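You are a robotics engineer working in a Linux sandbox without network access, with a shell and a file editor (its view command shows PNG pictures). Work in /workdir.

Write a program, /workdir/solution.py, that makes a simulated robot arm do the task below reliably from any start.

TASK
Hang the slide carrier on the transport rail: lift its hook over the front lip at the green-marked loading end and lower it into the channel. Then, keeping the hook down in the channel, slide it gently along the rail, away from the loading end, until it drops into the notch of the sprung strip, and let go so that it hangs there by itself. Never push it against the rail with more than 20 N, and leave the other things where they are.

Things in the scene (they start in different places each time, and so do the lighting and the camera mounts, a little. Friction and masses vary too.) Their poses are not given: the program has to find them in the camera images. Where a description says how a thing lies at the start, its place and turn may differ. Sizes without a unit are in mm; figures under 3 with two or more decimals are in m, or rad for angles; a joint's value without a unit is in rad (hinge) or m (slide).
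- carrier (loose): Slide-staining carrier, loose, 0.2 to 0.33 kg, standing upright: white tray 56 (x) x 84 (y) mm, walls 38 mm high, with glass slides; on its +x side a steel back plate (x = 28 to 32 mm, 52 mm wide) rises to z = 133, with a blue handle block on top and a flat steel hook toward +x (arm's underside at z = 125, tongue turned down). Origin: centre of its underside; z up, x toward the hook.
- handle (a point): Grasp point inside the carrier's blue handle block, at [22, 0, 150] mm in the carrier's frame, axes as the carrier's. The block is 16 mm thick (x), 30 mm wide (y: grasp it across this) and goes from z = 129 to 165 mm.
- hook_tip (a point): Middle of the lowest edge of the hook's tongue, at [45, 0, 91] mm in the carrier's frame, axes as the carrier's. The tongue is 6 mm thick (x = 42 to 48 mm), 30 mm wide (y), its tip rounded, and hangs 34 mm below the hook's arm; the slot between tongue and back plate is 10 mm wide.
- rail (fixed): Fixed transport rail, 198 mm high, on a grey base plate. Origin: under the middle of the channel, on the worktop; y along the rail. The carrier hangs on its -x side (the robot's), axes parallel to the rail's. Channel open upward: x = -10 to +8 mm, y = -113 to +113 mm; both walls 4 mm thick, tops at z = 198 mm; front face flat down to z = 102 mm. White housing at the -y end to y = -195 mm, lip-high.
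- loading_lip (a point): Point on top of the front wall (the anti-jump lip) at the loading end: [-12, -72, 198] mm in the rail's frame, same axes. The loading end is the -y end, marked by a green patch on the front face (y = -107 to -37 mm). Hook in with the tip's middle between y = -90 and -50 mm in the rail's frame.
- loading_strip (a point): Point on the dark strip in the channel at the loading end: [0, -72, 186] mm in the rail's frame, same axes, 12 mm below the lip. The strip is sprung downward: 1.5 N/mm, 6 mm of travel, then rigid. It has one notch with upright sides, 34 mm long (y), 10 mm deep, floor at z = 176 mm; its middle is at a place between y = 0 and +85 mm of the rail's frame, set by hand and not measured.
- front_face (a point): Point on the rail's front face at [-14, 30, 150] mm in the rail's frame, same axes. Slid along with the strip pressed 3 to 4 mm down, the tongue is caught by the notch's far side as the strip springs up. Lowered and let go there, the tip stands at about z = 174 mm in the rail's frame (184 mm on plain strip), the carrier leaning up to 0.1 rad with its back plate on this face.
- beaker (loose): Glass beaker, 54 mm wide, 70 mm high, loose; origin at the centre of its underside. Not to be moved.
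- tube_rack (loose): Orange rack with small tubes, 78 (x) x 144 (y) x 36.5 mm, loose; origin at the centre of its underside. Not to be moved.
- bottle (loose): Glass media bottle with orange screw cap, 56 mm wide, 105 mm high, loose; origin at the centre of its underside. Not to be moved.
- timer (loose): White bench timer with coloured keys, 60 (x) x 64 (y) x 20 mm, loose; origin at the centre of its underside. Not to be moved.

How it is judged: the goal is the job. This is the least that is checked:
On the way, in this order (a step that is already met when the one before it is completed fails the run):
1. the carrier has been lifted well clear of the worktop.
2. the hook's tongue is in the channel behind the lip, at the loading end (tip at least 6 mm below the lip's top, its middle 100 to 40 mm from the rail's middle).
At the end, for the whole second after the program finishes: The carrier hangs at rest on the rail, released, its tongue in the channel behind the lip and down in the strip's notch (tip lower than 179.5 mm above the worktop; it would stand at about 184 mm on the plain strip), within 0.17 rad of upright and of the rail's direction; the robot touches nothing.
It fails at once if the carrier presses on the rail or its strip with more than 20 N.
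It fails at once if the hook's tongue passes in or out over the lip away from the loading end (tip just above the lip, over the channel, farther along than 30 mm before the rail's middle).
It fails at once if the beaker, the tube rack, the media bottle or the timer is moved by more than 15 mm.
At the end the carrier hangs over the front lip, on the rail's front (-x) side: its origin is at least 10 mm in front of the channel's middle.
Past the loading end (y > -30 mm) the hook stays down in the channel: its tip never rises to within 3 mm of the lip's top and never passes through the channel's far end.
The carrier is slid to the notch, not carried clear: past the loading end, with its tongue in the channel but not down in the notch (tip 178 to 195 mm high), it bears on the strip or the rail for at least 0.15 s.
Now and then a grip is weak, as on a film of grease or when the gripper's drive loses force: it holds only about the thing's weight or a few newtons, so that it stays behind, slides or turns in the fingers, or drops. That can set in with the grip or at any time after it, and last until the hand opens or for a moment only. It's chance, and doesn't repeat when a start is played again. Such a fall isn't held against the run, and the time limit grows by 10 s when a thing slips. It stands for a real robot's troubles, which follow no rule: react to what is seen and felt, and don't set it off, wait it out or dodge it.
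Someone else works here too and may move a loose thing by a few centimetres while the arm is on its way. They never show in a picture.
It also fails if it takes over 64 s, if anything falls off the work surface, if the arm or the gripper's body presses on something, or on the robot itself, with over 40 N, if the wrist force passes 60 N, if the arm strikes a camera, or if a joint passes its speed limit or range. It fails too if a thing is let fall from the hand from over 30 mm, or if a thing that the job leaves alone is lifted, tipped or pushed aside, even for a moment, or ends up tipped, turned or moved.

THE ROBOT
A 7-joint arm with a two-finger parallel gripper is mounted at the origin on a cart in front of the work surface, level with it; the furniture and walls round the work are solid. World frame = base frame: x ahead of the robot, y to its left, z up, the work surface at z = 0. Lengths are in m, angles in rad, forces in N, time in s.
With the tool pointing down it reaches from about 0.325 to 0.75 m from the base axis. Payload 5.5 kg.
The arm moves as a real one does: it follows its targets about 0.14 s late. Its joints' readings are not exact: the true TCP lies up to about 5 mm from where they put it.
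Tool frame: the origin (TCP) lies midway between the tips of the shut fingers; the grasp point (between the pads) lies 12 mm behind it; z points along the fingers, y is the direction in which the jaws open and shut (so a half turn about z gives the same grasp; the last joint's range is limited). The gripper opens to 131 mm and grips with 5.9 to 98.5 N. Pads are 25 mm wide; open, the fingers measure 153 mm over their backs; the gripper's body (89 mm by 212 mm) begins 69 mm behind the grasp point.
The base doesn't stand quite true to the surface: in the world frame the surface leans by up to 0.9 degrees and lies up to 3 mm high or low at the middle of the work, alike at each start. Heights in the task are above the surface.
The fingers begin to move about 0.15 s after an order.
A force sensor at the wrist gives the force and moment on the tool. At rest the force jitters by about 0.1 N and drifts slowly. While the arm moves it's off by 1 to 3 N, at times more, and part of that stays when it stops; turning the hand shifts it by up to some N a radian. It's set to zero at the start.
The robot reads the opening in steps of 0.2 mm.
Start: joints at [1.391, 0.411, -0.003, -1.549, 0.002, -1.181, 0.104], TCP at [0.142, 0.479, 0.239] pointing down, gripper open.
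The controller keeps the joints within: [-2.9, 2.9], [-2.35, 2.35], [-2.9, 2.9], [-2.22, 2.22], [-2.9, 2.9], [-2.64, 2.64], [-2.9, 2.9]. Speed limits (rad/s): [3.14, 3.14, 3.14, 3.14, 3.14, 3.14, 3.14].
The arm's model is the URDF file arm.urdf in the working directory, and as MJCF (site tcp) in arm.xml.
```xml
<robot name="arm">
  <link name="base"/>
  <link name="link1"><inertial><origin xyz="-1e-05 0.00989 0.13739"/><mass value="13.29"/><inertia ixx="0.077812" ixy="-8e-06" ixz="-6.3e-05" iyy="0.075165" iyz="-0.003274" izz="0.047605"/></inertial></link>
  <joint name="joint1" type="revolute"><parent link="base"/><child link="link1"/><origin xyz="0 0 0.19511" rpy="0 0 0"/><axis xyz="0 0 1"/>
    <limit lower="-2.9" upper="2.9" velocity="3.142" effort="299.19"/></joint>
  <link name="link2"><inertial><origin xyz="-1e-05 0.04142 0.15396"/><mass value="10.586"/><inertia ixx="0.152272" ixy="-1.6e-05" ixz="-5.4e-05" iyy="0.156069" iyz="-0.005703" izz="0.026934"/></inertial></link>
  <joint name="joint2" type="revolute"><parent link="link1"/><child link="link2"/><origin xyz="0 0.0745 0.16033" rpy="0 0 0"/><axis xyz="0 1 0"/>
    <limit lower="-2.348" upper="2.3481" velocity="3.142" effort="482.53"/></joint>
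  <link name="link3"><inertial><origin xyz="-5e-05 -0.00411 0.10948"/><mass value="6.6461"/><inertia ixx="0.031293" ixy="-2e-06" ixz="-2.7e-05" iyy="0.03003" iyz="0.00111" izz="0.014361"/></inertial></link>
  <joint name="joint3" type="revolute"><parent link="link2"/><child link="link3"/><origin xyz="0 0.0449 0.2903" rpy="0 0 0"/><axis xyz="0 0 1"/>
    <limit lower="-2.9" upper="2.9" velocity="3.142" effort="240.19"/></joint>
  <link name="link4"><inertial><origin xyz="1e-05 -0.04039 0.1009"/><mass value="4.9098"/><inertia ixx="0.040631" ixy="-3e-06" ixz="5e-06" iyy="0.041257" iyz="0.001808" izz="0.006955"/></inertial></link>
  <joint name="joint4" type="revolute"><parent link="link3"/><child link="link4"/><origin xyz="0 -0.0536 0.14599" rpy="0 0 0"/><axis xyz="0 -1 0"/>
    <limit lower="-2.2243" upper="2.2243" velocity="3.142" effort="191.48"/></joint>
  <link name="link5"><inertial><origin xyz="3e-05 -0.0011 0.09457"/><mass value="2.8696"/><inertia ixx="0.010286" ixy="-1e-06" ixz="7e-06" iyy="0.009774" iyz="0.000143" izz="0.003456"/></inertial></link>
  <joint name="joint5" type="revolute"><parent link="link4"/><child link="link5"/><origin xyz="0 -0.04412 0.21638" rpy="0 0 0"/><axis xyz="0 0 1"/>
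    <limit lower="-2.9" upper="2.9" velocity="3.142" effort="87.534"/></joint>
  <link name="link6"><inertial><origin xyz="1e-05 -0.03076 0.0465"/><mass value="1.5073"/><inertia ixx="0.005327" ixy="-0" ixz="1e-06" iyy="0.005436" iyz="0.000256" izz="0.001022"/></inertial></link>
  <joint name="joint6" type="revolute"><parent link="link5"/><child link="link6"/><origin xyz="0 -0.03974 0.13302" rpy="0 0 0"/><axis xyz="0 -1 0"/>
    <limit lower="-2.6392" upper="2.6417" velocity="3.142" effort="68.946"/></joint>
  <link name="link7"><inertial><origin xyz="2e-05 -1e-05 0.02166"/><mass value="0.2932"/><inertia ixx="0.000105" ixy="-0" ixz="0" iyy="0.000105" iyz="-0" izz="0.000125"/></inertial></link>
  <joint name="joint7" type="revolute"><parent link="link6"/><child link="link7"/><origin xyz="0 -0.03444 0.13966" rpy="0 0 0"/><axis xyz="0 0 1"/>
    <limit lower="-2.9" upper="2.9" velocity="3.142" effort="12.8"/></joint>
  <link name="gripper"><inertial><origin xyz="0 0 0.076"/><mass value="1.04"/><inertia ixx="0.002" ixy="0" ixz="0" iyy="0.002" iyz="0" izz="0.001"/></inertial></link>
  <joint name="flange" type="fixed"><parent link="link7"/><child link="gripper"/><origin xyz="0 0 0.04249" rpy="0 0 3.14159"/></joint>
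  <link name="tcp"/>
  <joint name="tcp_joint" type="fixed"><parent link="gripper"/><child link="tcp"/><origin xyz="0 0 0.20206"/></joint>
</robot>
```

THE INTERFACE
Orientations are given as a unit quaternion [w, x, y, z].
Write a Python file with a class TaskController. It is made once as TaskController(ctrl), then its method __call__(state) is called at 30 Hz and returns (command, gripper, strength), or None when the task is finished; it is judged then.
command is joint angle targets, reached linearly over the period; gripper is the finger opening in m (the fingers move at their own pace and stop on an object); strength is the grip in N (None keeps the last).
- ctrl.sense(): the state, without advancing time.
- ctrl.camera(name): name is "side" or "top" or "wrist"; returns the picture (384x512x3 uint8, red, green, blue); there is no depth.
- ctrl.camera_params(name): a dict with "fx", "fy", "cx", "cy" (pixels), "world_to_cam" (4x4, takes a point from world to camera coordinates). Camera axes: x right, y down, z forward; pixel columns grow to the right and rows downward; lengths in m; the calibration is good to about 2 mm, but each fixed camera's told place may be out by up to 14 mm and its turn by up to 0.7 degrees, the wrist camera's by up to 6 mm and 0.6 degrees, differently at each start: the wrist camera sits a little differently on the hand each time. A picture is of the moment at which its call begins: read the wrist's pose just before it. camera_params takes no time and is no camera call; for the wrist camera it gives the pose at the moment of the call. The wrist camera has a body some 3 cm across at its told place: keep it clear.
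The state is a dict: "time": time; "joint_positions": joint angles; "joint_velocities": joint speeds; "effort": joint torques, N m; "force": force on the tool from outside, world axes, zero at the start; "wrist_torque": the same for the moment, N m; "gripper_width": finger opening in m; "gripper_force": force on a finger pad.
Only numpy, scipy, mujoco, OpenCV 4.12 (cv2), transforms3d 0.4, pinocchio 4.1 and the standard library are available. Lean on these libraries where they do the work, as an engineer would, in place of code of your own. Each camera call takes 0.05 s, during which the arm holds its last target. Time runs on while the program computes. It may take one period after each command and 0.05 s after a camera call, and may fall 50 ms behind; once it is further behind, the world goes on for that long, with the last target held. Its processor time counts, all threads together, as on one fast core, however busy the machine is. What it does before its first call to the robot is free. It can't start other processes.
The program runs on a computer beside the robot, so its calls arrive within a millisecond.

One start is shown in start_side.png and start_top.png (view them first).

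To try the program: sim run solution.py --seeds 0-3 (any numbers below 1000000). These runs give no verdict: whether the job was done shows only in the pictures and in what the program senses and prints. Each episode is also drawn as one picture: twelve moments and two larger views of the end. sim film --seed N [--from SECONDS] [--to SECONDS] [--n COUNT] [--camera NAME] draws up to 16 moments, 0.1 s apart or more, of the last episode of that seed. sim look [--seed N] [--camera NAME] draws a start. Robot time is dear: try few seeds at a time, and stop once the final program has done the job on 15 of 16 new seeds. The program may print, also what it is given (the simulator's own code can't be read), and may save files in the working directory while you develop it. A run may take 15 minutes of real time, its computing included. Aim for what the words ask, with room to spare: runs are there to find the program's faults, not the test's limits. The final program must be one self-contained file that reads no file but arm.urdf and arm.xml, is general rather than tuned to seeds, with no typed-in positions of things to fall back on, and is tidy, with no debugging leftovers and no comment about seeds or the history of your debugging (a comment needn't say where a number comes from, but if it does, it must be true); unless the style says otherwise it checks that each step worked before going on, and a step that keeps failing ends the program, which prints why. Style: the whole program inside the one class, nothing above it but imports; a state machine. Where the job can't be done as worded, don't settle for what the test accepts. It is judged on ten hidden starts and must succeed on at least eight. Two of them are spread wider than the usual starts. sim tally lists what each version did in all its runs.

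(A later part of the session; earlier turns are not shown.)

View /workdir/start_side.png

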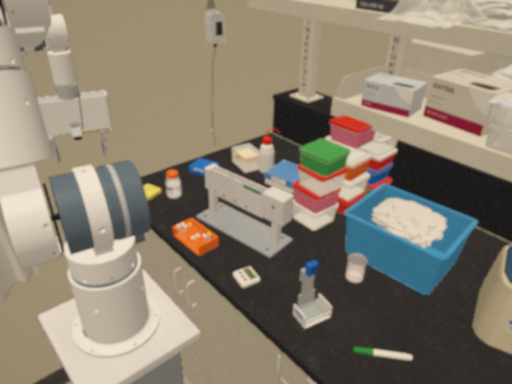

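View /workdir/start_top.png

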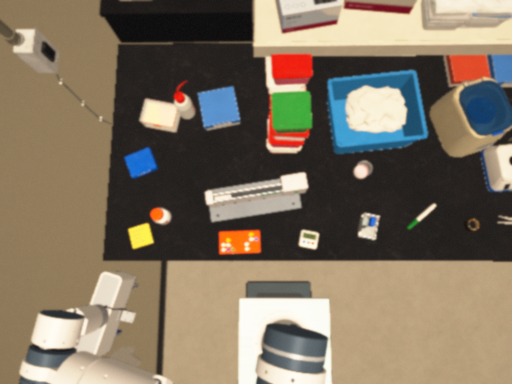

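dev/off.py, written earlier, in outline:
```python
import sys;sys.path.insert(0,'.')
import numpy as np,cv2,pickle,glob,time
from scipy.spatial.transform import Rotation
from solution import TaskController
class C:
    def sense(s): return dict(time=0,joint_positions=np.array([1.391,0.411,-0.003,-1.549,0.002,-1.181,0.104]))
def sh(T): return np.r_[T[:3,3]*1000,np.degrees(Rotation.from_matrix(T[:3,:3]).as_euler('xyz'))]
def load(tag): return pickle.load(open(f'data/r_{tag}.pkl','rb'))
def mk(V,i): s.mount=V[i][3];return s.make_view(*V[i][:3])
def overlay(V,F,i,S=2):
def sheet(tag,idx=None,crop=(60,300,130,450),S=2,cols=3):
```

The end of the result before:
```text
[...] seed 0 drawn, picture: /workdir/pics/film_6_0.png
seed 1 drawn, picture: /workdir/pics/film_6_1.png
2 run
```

```bash
cd /workdir; PYTHONPATH=dev python3 -c "
from off import *
sheet(547248,[6,7,9,10,11,12,13,14,16],crop=(110,300,210,400),S=3)
trace(547248,14.8,19.8,3);trace(547248,23,34,3)"
```

View /workdir/m.png

View /workdir/pics/film_6_0.png

```text
Traceback (most recent call last):
  File "<string>", line 2, in <module>
    from off import *
  File "/workdir/dev/off.py", line 2, in <module>
    import numpy as np,cv2,pickle,glob,time
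ModuleNotFoundError: No module named 'cv2'
```

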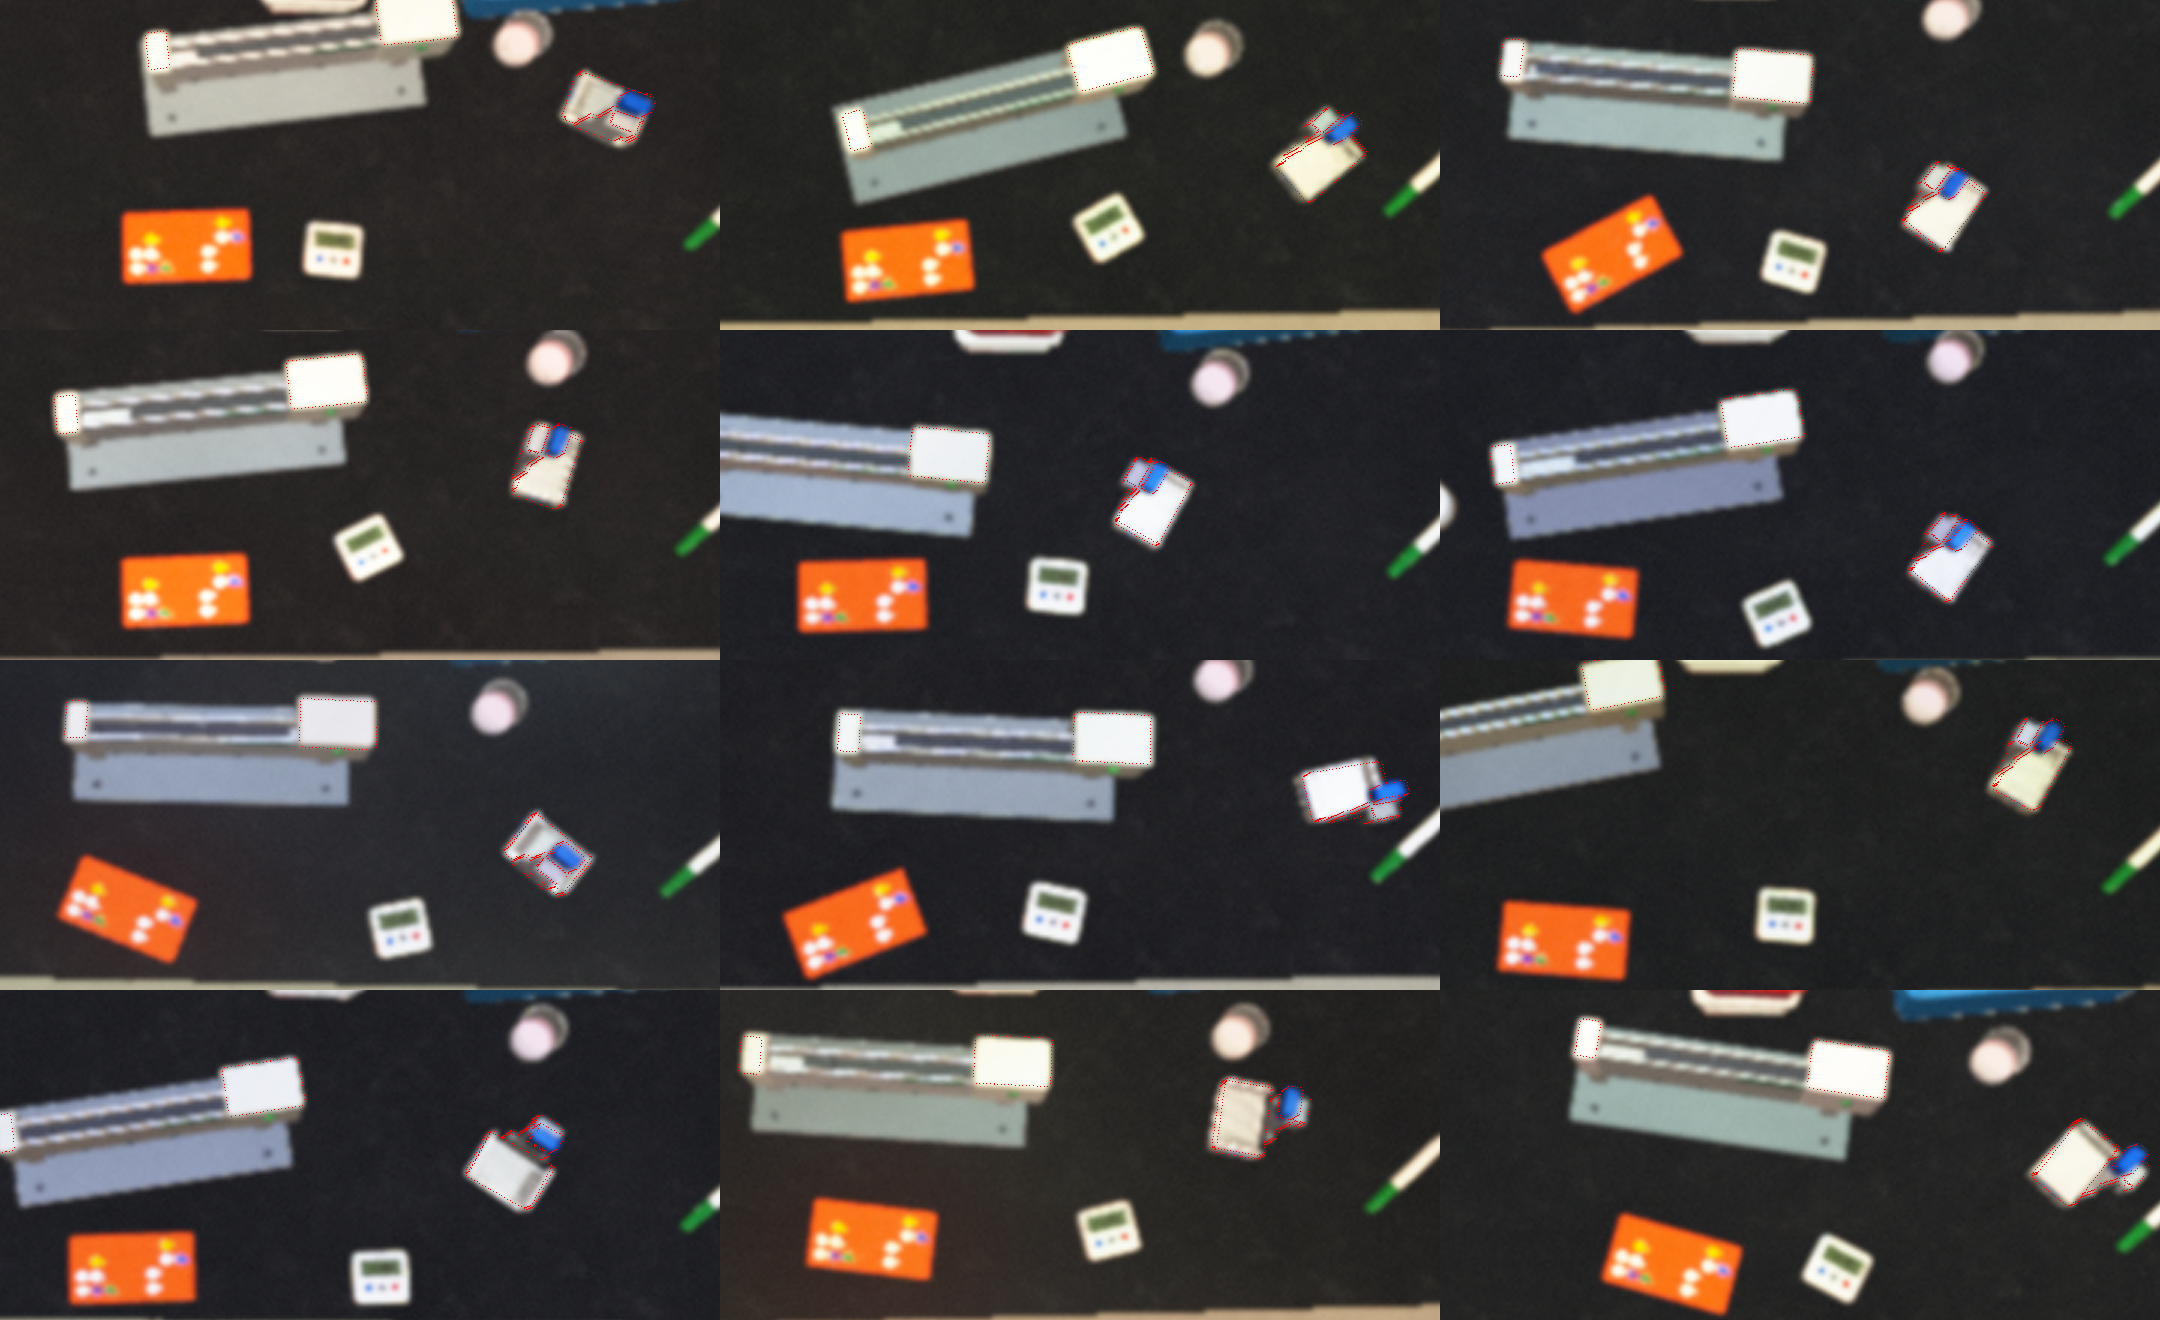

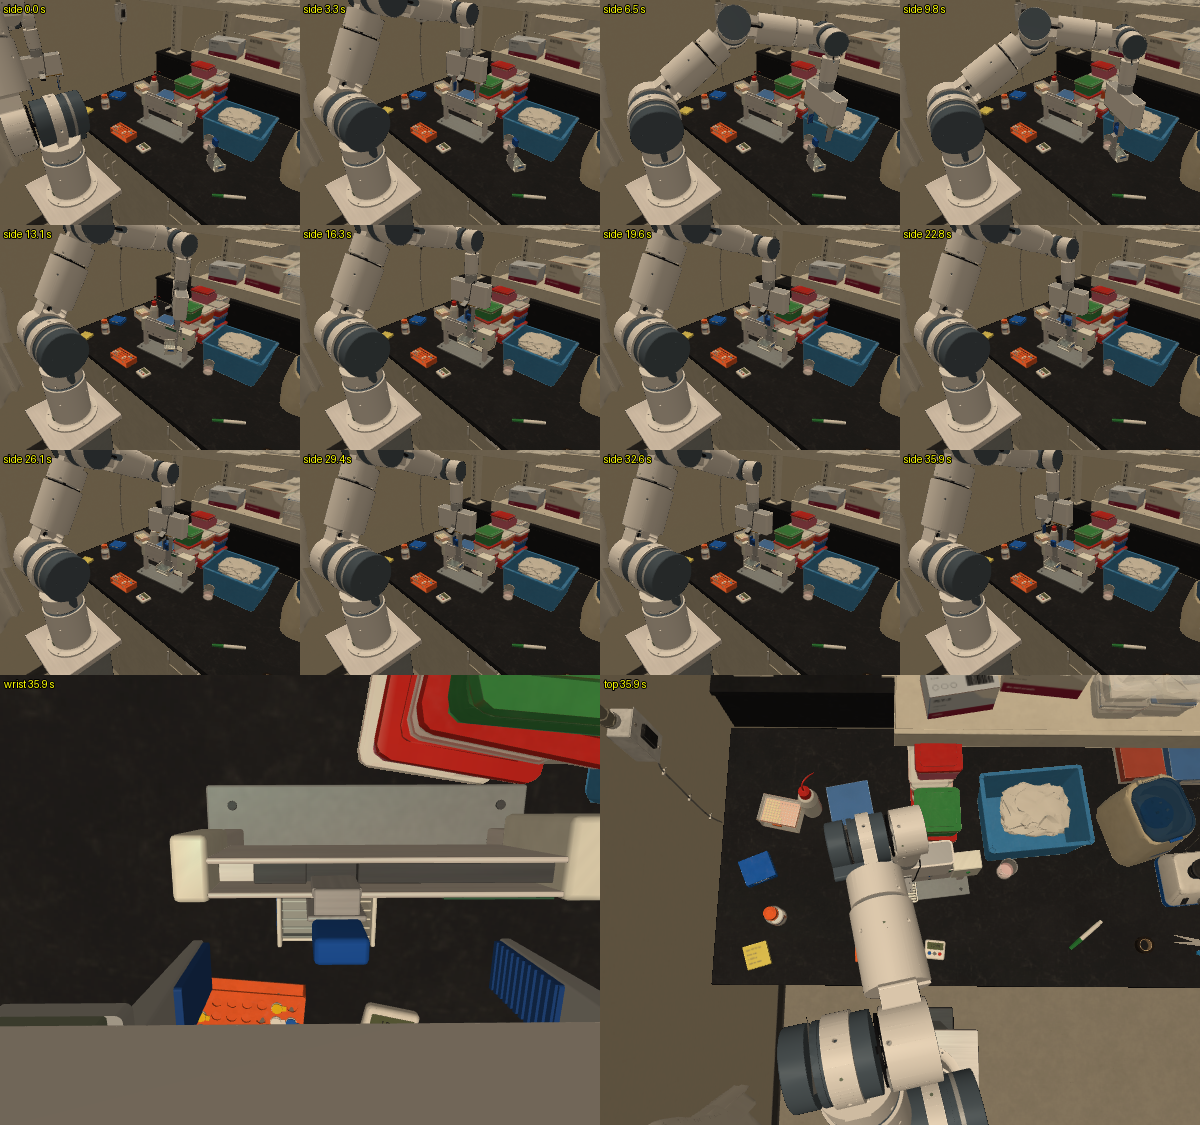

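```bash
cd /workdir; cat > dev/py <<'E'
#!/bin/bash
cd /workdir; python3 -c "import sys;sys.path.insert(0,'dev')
from off import *
$1"
E
chmod +x dev/py; dev/py "
sheet(547248,[6,7,9,10,11,12,13,14,16],crop=(110,300,210,400),S=3)
trace(547248,14.8,19.8,3);trace(547248,23,34,3)"
```

View /workdir/m.png

```text
14.90 hook [-0.07 -0.02 -0.03] [-50.   -67.06 214.13] w 29.6 g 70.0 [-0.06 -0.06 -0.  ]
15.00 hook [-0.02 -0.   -0.09] [-49.99 -67.02 214.12] w 29.6 g 70.0 [-0.06 -0.06 -0.01]
15.10 hook [-0.18  0.14 -0.27] [-49.95 -66.93 214.14] w 29.6 g 70.0 [-0.07 -0.03 -0.02]
15.20 hook [ 0.24 -0.16  0.82] [-45.56 -67.15 216.02] w 29.6 g 70.0 [-0.06 -0.12 -0.01]
15.30 hook [-0.46  0.36 -0.08] [-40.65 -67.06 215.09] w 29.6 g 70.0 [-0.02 -0.02 -0.  ]
15.40 hook [-0.19  0.04  0.21] [-35.   -67.28 212.66] w 29.6 g 70.0 [-0.06 -0.02 -0.01]
15.50 hook [ 0.04 -0.04  0.23] [-28.05 -67.37 210.76] w 29.6 g 70.0 [-0.04 -0.06 -0.02]
15.60 hook [ 0.38 -0.23  0.15] [-20.92 -67.54 209.31] w 29.6 g 70.0 [-0.05 -0.09 -0.01]
15.70 hook [0.25 0.22 0.02] [-14.51 -67.67 208.12] w 29.6 g 70.0 [-0.03 -0.09 -0.01]
15.80 hook [ 0.33  0.43 -0.04] [ -9.47 -67.77 207.26] w 29.6 g 70.0 [-0.04 -0.11 -0.02]
15.90 hook [ 0.37  0.24 -0.24] [ -6.21 -67.87 206.81] w 29.6 g 70.0 [-0.03 -0.11 -0.  ]
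16.00 hook [0.2  0.29 0.02] [ -4.65 -67.95 206.78] w 29.6 g 70.0 [-0.04 -0.09 -0.01]
16.10 hook [0.22 0.28 0.09] [ -4.2  -67.98 207.02] w 29.6 g 70.0 [-0.05 -0.07 -0.01]
16.20 hook [ 0.    0.21 -0.07] [ -4.06 -67.99 207.18] w 29.6 g 70.0 [-0.03 -0.07 -0.  ]
16.42 hook [-0.07  0.1   0.  ] [ -5.64 -67.83 208.34] w 29.6 g 70.0 [-0.03 -0.06  0.  ]
16.52 hook [-0.25  0.37  0.16] [ -5.64 -67.84 208.35] w 29.6 g 70.0 [-0.05 -0.05 -0.01]
16.62 hook [ 0.29 -0.37 -0.14] [ -3.84 -68.15 204.93] w 29.6 g 70.0 [-0.1  -0.01 -0.02]
16.72 hook [-0.7   0.92 -0.43] [ -4.9  -67.86 200.96] w 29.6 g 70.0 [-0.03  0.22 -0.02]
16.82 hook [-1.83  0.3  -0.39] [ -5.34 -68.07 201.12] w 29.6 g 70.0 [-0.11  0.72 -0.05]
16.92 hook [-3.02 -0.21 -0.14] [ -5.09 -68.   201.69] w 29.6 g 70.0 [-0.34  1.2  -0.09]
17.02 hook [-0.37 -0.02  0.  ] [ -4.89 -67.55 201.75] w 29.6 g 70.0 [-0.47  1.45 -0.12]
17.12 hook [-0.86  0.14 -0.01] [ -4.72 -67.14 201.88] w 29.6 g 70.0 [-0.46  1.66 -0.13]
17.22 hook [-1.59  0.31  0.76] [ -4.52 -66.92 201.56] w 29.6 g 70.0 [-0.43  1.9  -0.14]
17.32 hook [-1.81  0.54  0.64] [ -4.47 -66.68 200.68] w 29.6 g 70.0 [-0.34  1.98 -0.13]
17.42 hook [-2.08  0.61  0.56] [ -4.44 -66.65 200.08] w 29.6 g 70.0 [-0.34  2.05 -0.13]
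17.52 hook [-2.14  0.74  0.65] [ -4.44 -66.68 199.4 ] w 29.6 g 70.0 [-0.33  2.08 -0.13]
17.62 hook [-2.19  0.77  0.6 ] [ -4.44 -66.69 198.71] w 29.6 g 70.0 [-0.33  2.12 -0.13]
17.72 hook [-2.65  1.05  0.74] [ -4.44 -66.7  198.01] w 29.6 g 70.0 [-0.33  2.16 -0.13]
17.82 hook [-2.5  0.7  0.9] [ -4.45 -66.71 197.29] w 29.6 g 70.0 [-0.33  2.18 -0.13]
17.92 hook [-2.36  0.96  0.86] [ -4.48 -66.72 196.57] w 29.6 g 70.0 [-0.33  2.19 -0.14]
18.02 hook [-2.64  0.89  0.76] [ -4.49 -66.73 195.86] w 29.6 g 70.0 [-0.33  2.21 -0.13]
18.12 hook [-2.33  0.88  0.94] [ -4.52 -66.74 195.16] w 29.6 g 70.0 [-0.35  2.23 -0.14]
18.22 hook [-2.59  0.59  0.9 ] [ -4.54 -66.76 194.46] w 29.6 g 70.0 [-0.33  2.24 -0.14]
18.32 hook [-2.47  0.66  0.82] [ -4.56 -66.75 193.76] w 29.6 g 70.0 [-0.34  2.24 -0.13]
18.42 hook [-2.67  0.74  0.85] [ -4.59 -66.75 193.06] w 29.6 g 70.0 [-0.34  2.26 -0.14]
18.52 hook [-2.66  0.68  0.87] [ -4.61 -66.76 192.37] w 29.6 g 70.0 [-0.33  2.28 -0.14]
18.62 hook [-2.74  0.85  0.92] [ -4.62 -66.77 191.68] w 29.6 g 70.0 [-0.35  2.29 -0.14]
18.72 hook [-2.66  0.8   1.09] [ -4.64 -66.79 190.89] w 29.6 g 70.0 [-0.34  2.28 -0.13]
18.82 hook [-2.46  1.16  0.74] [ -4.74 -66.77 189.62] w 29.6 g 70.0 [-0.33  2.19 -0.14]
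18.92 hook [-2.23  0.79  0.72] [ -4.77 -66.77 188.64] w 29.6 g 70.0 [-0.33  2.16 -0.14]
19.02 hook [-2.3   0.5   0.65] [ -4.81 -66.78 187.64] w 29.6 g 70.0 [-0.33  2.13 -0.15]
19.12 hook [-2.37  0.76  1.48] [ -4.83 -66.79 186.63] w 29.6 g 70.0 [-0.33  2.13 -0.13]
19.22 hook [-2.67  1.09  2.65] [ -4.83 -66.82 185.75] w 29.6 g 70.0 [-0.29  2.19 -0.13]
19.32 hook [-2.84  0.96  3.4 ] [ -4.84 -66.85 184.98] w 29.6 g 70.0 [-0.27  2.21 -0.13]
19.42 hook [-2.9   0.99  4.27] [ -4.85 -66.87 184.43] w 29.6 g 70.0 [-0.25  2.22 -0.15]
19.52 hook [-2.82  1.07  4.91] [ -4.88 -66.88 184.04] w 29.6 g 70.0 [-0.23  2.19 -0.14]
19.62 hook [-2.61  1.17  5.24] [ -4.9  -66.89 183.77] w 29.6 g 70.0 [-0.24  2.14 -0.16]
23.07 grasp [-0.06 -0.7   0.41] [0. 0. 0.] w 29.6 g 72.5 [-0.17  0.   -0.  ]
23.28 resume [-0.09 -1.06  0.42] [ -8.83 -66.9  184.52] w 29.6 g 72.5 [-0.27 -0.04 -0.02]
23.38 resume [-0.08 -0.79  0.65] [ -8.82 -66.74 184.45] w 29.6 g 72.5 [-0.22 -0.03 -0.  ]
23.48 resume [ 0.42 -0.73  1.58] [ -8.85 -66.72 183.92] w 29.6 g 72.5 [-0.19 -0.16 -0.01]
23.58 resume [ 1.19 -0.63  0.6 ] [ -8.99 -66.62 183.82] w 29.6 g 72.7 [-0.15 -0.4  -0.03]
23.68 resume [-1.47 -0.12 -0.04] [ -8.59 -66.52 184.76] w 29.6 g 72.5 [-0.08  0.1  -0.  ]
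23.78 resume [-0.81  0.07 -1.22] [ -7.3  -66.42 185.68] w 29.6 g 72.3 [-0.08  0.32 -0.01]
23.88 resume [-1.81 -0.18 -2.59] [ -6.48 -66.48 186.39] w 29.6 g 72.0 [-0.15  0.61 -0.05]
23.98 resume [-2.57 -0.18 -3.15] [ -5.83 -66.45 186.98] w 29.6 g 71.8 [-0.16  0.91 -0.04]
24.08 resume [-3.09 -0.16 -3.86] [ -5.46 -66.47 187.45] w 29.6 g 71.7 [-0.18  1.12 -0.09]
24.18 resume [-3.73 -0.09 -3.7 ] [ -5.26 -66.5  187.88] w 29.6 g 71.5 [-0.2   1.32 -0.08]
24.28 resume [-3.84 -0.01 -3.96] [ -5.14 -66.51 187.97] w 29.6 g 71.4 [-0.21  1.44 -0.08]
24.38 resume [-4.35 -0.2  -3.95] [ -5.01 -66.53 188.1 ] w 29.6 g 71.4 [-0.22  1.55 -0.1 ]
24.48 resume [-0.16  0.04 -0.16] [ -4.95 -66.53 188.15] w 29.6 g 71.3 [-0.21  1.63 -0.09]
24.58 resume [-0.15  0.02  0.2 ] [ -4.95 -66.54 188.16] w 29.6 g 71.3 [-0.22  1.62 -0.1 ]
24.68 resume [-1.6   0.93  1.45] [ -4.58 -66.8  188.14] w 29.6 g 71.1 [-0.06  2.05 -0.11]
24.78 resume [-3.    0.42  1.71] [ -4.1  -67.29 187.32] w 29.6 g 70.8 [-0.25  2.46 -0.13]
24.88 resume [-3.24  0.5   3.07] [ -3.9  -67.43 186.71] w 29.6 g 70.7 [-0.3   2.64 -0.15]
24.98 resume [-3.34  0.34  3.94] [ -3.94 -67.46 185.95] w 29.6 g 70.8 [-0.3   2.62 -0.15]
25.08 resume [-3.29  0.48  4.31] [ -3.99 -67.49 185.48] w 29.6 g 70.8 [-0.29  2.61 -0.14]
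25.18 resume [-3.25  0.26  4.95] [ -4.04 -67.51 185.12] w 29.6 g 70.8 [-0.31  2.57 -0.15]
25.28 slide [-3.09  0.14  5.47] [ -4.11 -67.52 184.83] w 29.6 g 70.8 [-0.31  2.51 -0.14]
25.38 slide [-2.92  0.31  5.52] [ -4.18 -67.53 184.59] w 29.6 g 70.8 [-0.31  2.45 -0.14]
25.48 slide [-2.65  0.28  5.97] [ -4.28 -67.54 184.38] w 29.6 g 70.9 [-0.32  2.35 -0.16]
25.58 slide [-2.08  0.05  6.03] [ -4.43 -67.55 184.09] w 29.6 g 70.9 [-0.33  2.22 -0.15]
25.68 slide [-2.06  0.08  6.55] [ -4.61 -67.55 183.75] w 29.6 g 71.0 [-0.32  2.03 -0.13]
25.78 slide [-1.67 -1.77  6.52] [ -4.81 -66.79 183.34] w 29.6 g 71.1 [-0.89  1.85 -0.15]
25.88 slide [-1.51 -1.79  7.05] [ -4.86 -64.17 182.77] w 29.6 g 71.2 [-0.86  1.76 -0.15]
25.98 slide [-1.51 -1.86  7.9 ] [ -4.91 -61.38 182.24] w 29.6 g 71.2 [-0.87  1.67 -0.15]
26.08 slide [-1.45 -2.12  8.68] [ -4.94 -58.49 181.75] w 29.6 g 71.3 [-0.88  1.6  -0.16]
26.18 slide [-1.18 -2.17  8.06] [ -4.99 -55.62 181.39] w 29.6 g 71.3 [-0.88  1.53 -0.16]
26.28 slide [-1.24 -1.83  8.16] [ -4.96 -52.73 181.68] w 29.6 g 71.3 [-0.88  1.58 -0.15]
26.38 slide [-1.22 -2.54  7.76] [ -4.96 -49.8  181.82] w 29.6 g 71.3 [-0.87  1.57 -0.15]
26.48 slide [-0.9 -2.   7.9] [ -4.97 -46.89 181.93] w 29.6 g 71.3 [-0.85  1.54 -0.15]
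26.58 slide [-1.04 -2.06  7.62] [ -4.97 -43.99 182.04] w 29.6 g 71.3 [-0.85  1.53 -0.14]
26.68 slide [-1.07 -1.65  7.36] [ -4.96 -41.09 182.15] w 29.6 g 71.3 [-0.84  1.53 -0.14]
26.78 slide [-1.02 -2.2   7.17] [ -4.96 -38.19 182.24] w 29.6 g 71.3 [-0.85  1.52 -0.15]
26.88 slide [-1.11 -1.74  6.97] [ -4.95 -35.29 182.32] w 29.6 g 71.3 [-0.83  1.52 -0.13]
26.98 slide [-1.2  -2.08  6.91] [ -4.95 -32.39 182.39] w 29.6 g 71.3 [-0.82  1.51 -0.14]
27.08 slide [-0.53 -1.99  6.69] [ -4.96 -29.6  182.47] w 29.6 g 71.3 [-0.79  1.51 -0.14]
27.18 slide [-0.86 -1.9   6.86] [ -4.95 -26.91 182.57] w 29.6 g 71.3 [-0.81  1.49 -0.14]
27.28 slide [-0.49 -1.78  6.22] [ -4.95 -24.02 182.62] w 29.6 g 71.3 [-0.8   1.49 -0.13]
27.38 slide [-0.75 -1.75  6.19] [ -4.94 -21.21 182.67] w 29.6 g 71.3 [-0.78  1.5  -0.13]
27.48 slide [-0.78 -1.47  6.6 ] [ -4.93 -18.44 182.71] w 29.6 g 71.3 [-0.77  1.5  -0.13]
27.58 slide [-0.35 -1.61  6.25] [ -4.98 -16.25 182.73] w 29.6 g 71.3 [-0.78  1.44 -0.12]
27.68 slide [-0.15 -1.44  4.76] [ -5.23 -13.86 183.24] w 29.6 g 71.3 [-0.65  1.3  -0.12]
27.78 slide [ 0.27 -0.9   4.36] [ -5.4  -11.66 183.94] w 29.6 g 71.3 [-0.57  1.22 -0.12]
27.88 slide [ 0.49 -1.14  3.66] [ -5.51  -9.97 184.31] w 29.6 g 71.3 [-0.54  1.18 -0.11]
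27.98 slide [ 0.52 -1.2   3.58] [ -5.59  -8.55 184.43] w 29.6 g 71.4 [-0.53  1.12 -0.1 ]
28.08 slide [ 1.04 -1.14  3.7 ] [ -5.64  -7.26 184.44] w 29.6 g 71.4 [-0.52  1.09 -0.12]
28.18 slide [ 0.78 -1.07  3.5 ] [ -5.68  -6.06 184.4 ] w 29.6 g 71.4 [-0.51  1.07 -0.11]
28.28 slide [ 0.64 -1.01  3.79] [ -5.69  -4.86 184.33] w 29.6 g 71.4 [-0.52  1.04 -0.11]
28.38 slide [ 1.06 -1.13  3.98] [ -5.72  -3.69 184.24] w 29.6 g 71.4 [-0.52  1.04 -0.11]
28.48 slide [ 0.7  -1.31  4.09] [ -5.71  -2.39 184.13] w 29.6 g 71.4 [-0.54  1.04 -0.11]
28.58 slide [ 1.03 -1.11  4.06] [ -5.68  -0.64 183.94] w 29.6 g 71.4 [-0.53  1.06 -0.12]
28.68 slide [ 0.91 -1.17  4.34] [ -5.69   0.49 183.86] w 29.6 g 71.4 [-0.55  1.07 -0.11]
28.78 slide [ 0.64 -1.18  4.6 ] [ -5.68   1.74 183.77] w 29.6 g 71.4 [-0.53  1.06 -0.12]
28.88 slide [ 0.5  -1.35  4.58] [ -5.68   2.96 183.7 ] w 29.6 g 71.4 [-0.56  1.06 -0.13]
28.98 slide [ 0.91 -1.2   4.55] [ -5.69   4.07 183.63] w 29.6 g 71.4 [-0.57  1.05 -0.1 ]
29.08 slide [ 0.73 -1.23  4.76] [ -5.68   5.12 183.6 ] w 29.6 g 71.4 [-0.57  1.07 -0.13]
29.18 slide [ 0.62 -1.38  4.68] [ -5.69   6.38 183.53] w 29.6 g 71.4 [-0.56  1.07 -0.11]
29.28 slide [ 0.54 -1.45  4.59] [ -5.69   7.6  183.49] w 29.6 g 71.4 [-0.58  1.05 -0.12]
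29.38 slide [ 0.74 -1.43  4.77] [ -5.69   8.84 183.43] w 29.6 g 71.4 [-0.58  1.05 -0.11]
29.48 slide [ 0.9  -1.19  4.86] [ -5.69  10.06 183.38] w 29.6 g 71.4 [-0.57  1.05 -0.1 ]
29.58 slide [ 0.57 -1.06  4.87] [ -5.7   11.29 183.33] w 29.6 g 71.4 [-0.58  1.04 -0.11]
29.68 slide [ 0.72 -1.22  4.68] [ -5.7   12.51 183.3 ] w 29.6 g 71.4 [-0.58  1.05 -0.12]
29.78 slide [ 0.74 -0.95  5.06] [ -5.71  13.75 183.24] w 29.6 g 71.4 [-0.59  1.04 -0.12]
29.88 slide [ 0.86 -1.26  4.97] [ -5.71  14.97 183.2 ] w 29.6 g 71.4 [-0.59  1.02 -0.12]
29.98 slide [ 1.07 -1.14  5.01] [ -5.7   15.93 183.19] w 29.6 g 71.4 [-0.6   1.03 -0.1 ]
30.08 slide [ 0.88 -1.35  5.08] [ -5.71  17.16 183.15] w 29.6 g 71.4 [-0.59  1.03 -0.13]
30.18 slide [ 0.88 -1.46  5.38] [ -5.71  18.38 183.11] w 29.6 g 71.4 [-0.6   1.02 -0.12]
30.28 slide [ 0.99 -1.2   5.14] [ -5.71  19.62 183.07] w 29.6 g 71.4 [-0.59  1.02 -0.12]
30.38 slide [ 1.03 -1.21  4.85] [ -5.71  20.85 183.05] w 29.6 g 71.4 [-0.6   1.01 -0.11]
30.48 slide [ 0.91 -1.3   5.08] [ -5.71  22.08 183.02] w 29.6 g 71.4 [-0.6   1.   -0.12]
30.58 slide [ 0.89 -1.55  4.94] [ -5.71  23.3  182.98] w 29.6 g 71.4 [-0.6   1.01 -0.12]
30.68 slide [ 0.74 -1.34  5.24] [ -5.72  24.54 182.94] w 29.6 g 71.4 [-0.61  1.   -0.11]
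30.78 slide [ 0.89 -0.8   5.09] [ -5.73  25.76 182.91] w 29.6 g 71.4 [-0.59  1.   -0.11]
30.88 slide [ 0.86 -1.35  5.05] [ -5.72  26.71 182.91] w 29.6 g 71.4 [-0.62  0.99 -0.11]
30.98 slide [ 0.92 -1.02  4.83] [ -5.72  28.03 182.86] w 29.6 g 71.4 [-0.49  1.01 -0.09]
31.08 slide [1.54 0.05 1.7 ] [ -5.71  30.34 182.47] w 29.6 g 71.4 [-0.26  0.92 -0.09]
31.18 seat [ 1.79 -0.56  0.78] [ -5.77  31.26 182.35] w 29.6 g 71.4 [-0.31  0.84 -0.06]
31.28 seat [1.93 0.48 0.7 ] [ -5.78  31.6  182.24] w 29.6 g 71.4 [-0.02  0.85 -0.05]
31.38 seat [ 2.02 -0.25  0.52] [ -5.8   31.53 182.23] w 29.6 g 71.4 [-0.25  0.81 -0.07]
31.48 seat [ 1.96 -0.1   0.73] [ -5.79  31.49 182.23] w 29.6 g 71.4 [-0.17  0.81 -0.07]
31.58 seat [ 1.62 -0.08  0.87] [ -5.73  31.49 182.24] w 29.6 g 71.4 [-0.16  0.91 -0.06]
31.68 seat [ 1.63 -0.33  1.08] [ -5.69  31.63 181.96] w 29.6 g 71.4 [-0.28  0.92 -0.06]
31.78 seat [ 1.49 -0.13  1.  ] [ -5.64  31.94 181.67] w 29.6 g 71.4 [-0.24  0.99 -0.07]
31.88 seat [ 1.26 -0.09  1.03] [ -5.59  31.93 181.46] w 29.6 g 71.3 [-0.22  1.06 -0.08]
31.98 seat [ 1.12 -0.04  1.28] [ -5.54  31.92 181.26] w 29.6 g 71.3 [-0.19  1.14 -0.07]
32.08 seat [ 0.98 -0.02  1.14] [ -5.49  31.93 181.03] w 29.6 g 71.3 [-0.22  1.19 -0.08]
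32.18 seat [ 0.81 -0.14  1.36] [ -5.44  31.94 180.84] w 29.6 g 71.2 [-0.22  1.26 -0.1 ]
32.28 seat [ 0.69 -0.07  1.24] [ -5.39  31.93 180.63] w 29.6 g 71.2 [-0.24  1.31 -0.09]
32.38 seat [ 0.45 -0.09  1.53] [ -5.32  31.93 180.24] w 29.6 g 71.2 [-0.24  1.36 -0.09]
32.48 seat [0.81 0.16 1.37] [ -5.39  31.94 179.07] w 29.6 g 71.3 [-0.21  1.21 -0.08]
32.58 seat [1.02 0.07 1.25] [ -5.4   31.93 178.29] w 29.6 g 71.3 [-0.21  1.15 -0.09]
32.68 seat [ 1.02 -0.15  1.36] [ -5.42  31.93 177.74] w 29.6 g 71.3 [-0.21  1.11 -0.07]
32.78 seat [ 1.11 -0.17  1.44] [ -5.44  31.92 177.26] w 29.6 g 71.3 [-0.21  1.07 -0.06]
32.88 seat [ 1.29 -0.18  1.29] [ -5.47  31.93 176.83] w 29.6 g 71.3 [-0.2   1.03 -0.07]
32.98 seat [ 1.2  -0.    1.35] [ -5.48  31.92 176.44] w 29.6 g 71.4 [-0.2   1.01 -0.07]
33.08 seat [1.41 0.27 1.32] [ -5.49  31.79 176.05] w 29.6 g 71.4 [-0.09  1.   -0.07]
33.18 seat [1.47 0.33 1.97] [ -5.49  31.57 175.7 ] w 29.6 g 71.4 [-0.11  0.98 -0.06]
33.28 seat [1.34 0.29 2.22] [ -5.5   31.51 175.39] w 29.6 g 71.4 [-0.12  0.98 -0.07]
33.38 seat [1.31 0.29 2.51] [ -5.5   31.51 175.15] w 29.6 g 71.4 [-0.12  0.98 -0.06]
33.48 release [1.37 0.42 2.82] [0. 0. 0.] w 29.6 g 71.4 [-0.12  0.98 -0.06]
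33.58 release [1.27 0.32 3.04] [0. 0. 0.] w 29.6 g 71.4 [-0.11  0.97 -0.07]
33.68 release [ 4.48 -0.15  4.39] [0. 0. 0.] w 40.8 g 0.0 [-0.06 -0.02 -0.01]
33.78 release [ 4.09 -0.09  3.5 ] [0. 0. 0.] w 62.6 g 0.0 [-0.04  0.   -0.01]
33.88 release [ 4.13 -0.21  4.05] [0. 0. 0.] w 86.0 g 0.0 [-0.04  0.01 -0.01]
33.98 release [ 3.26 -0.26  2.96] [0. 0. 0.] w 109.4 g 0.0 [-0.06  0.08 -0.  ]
```

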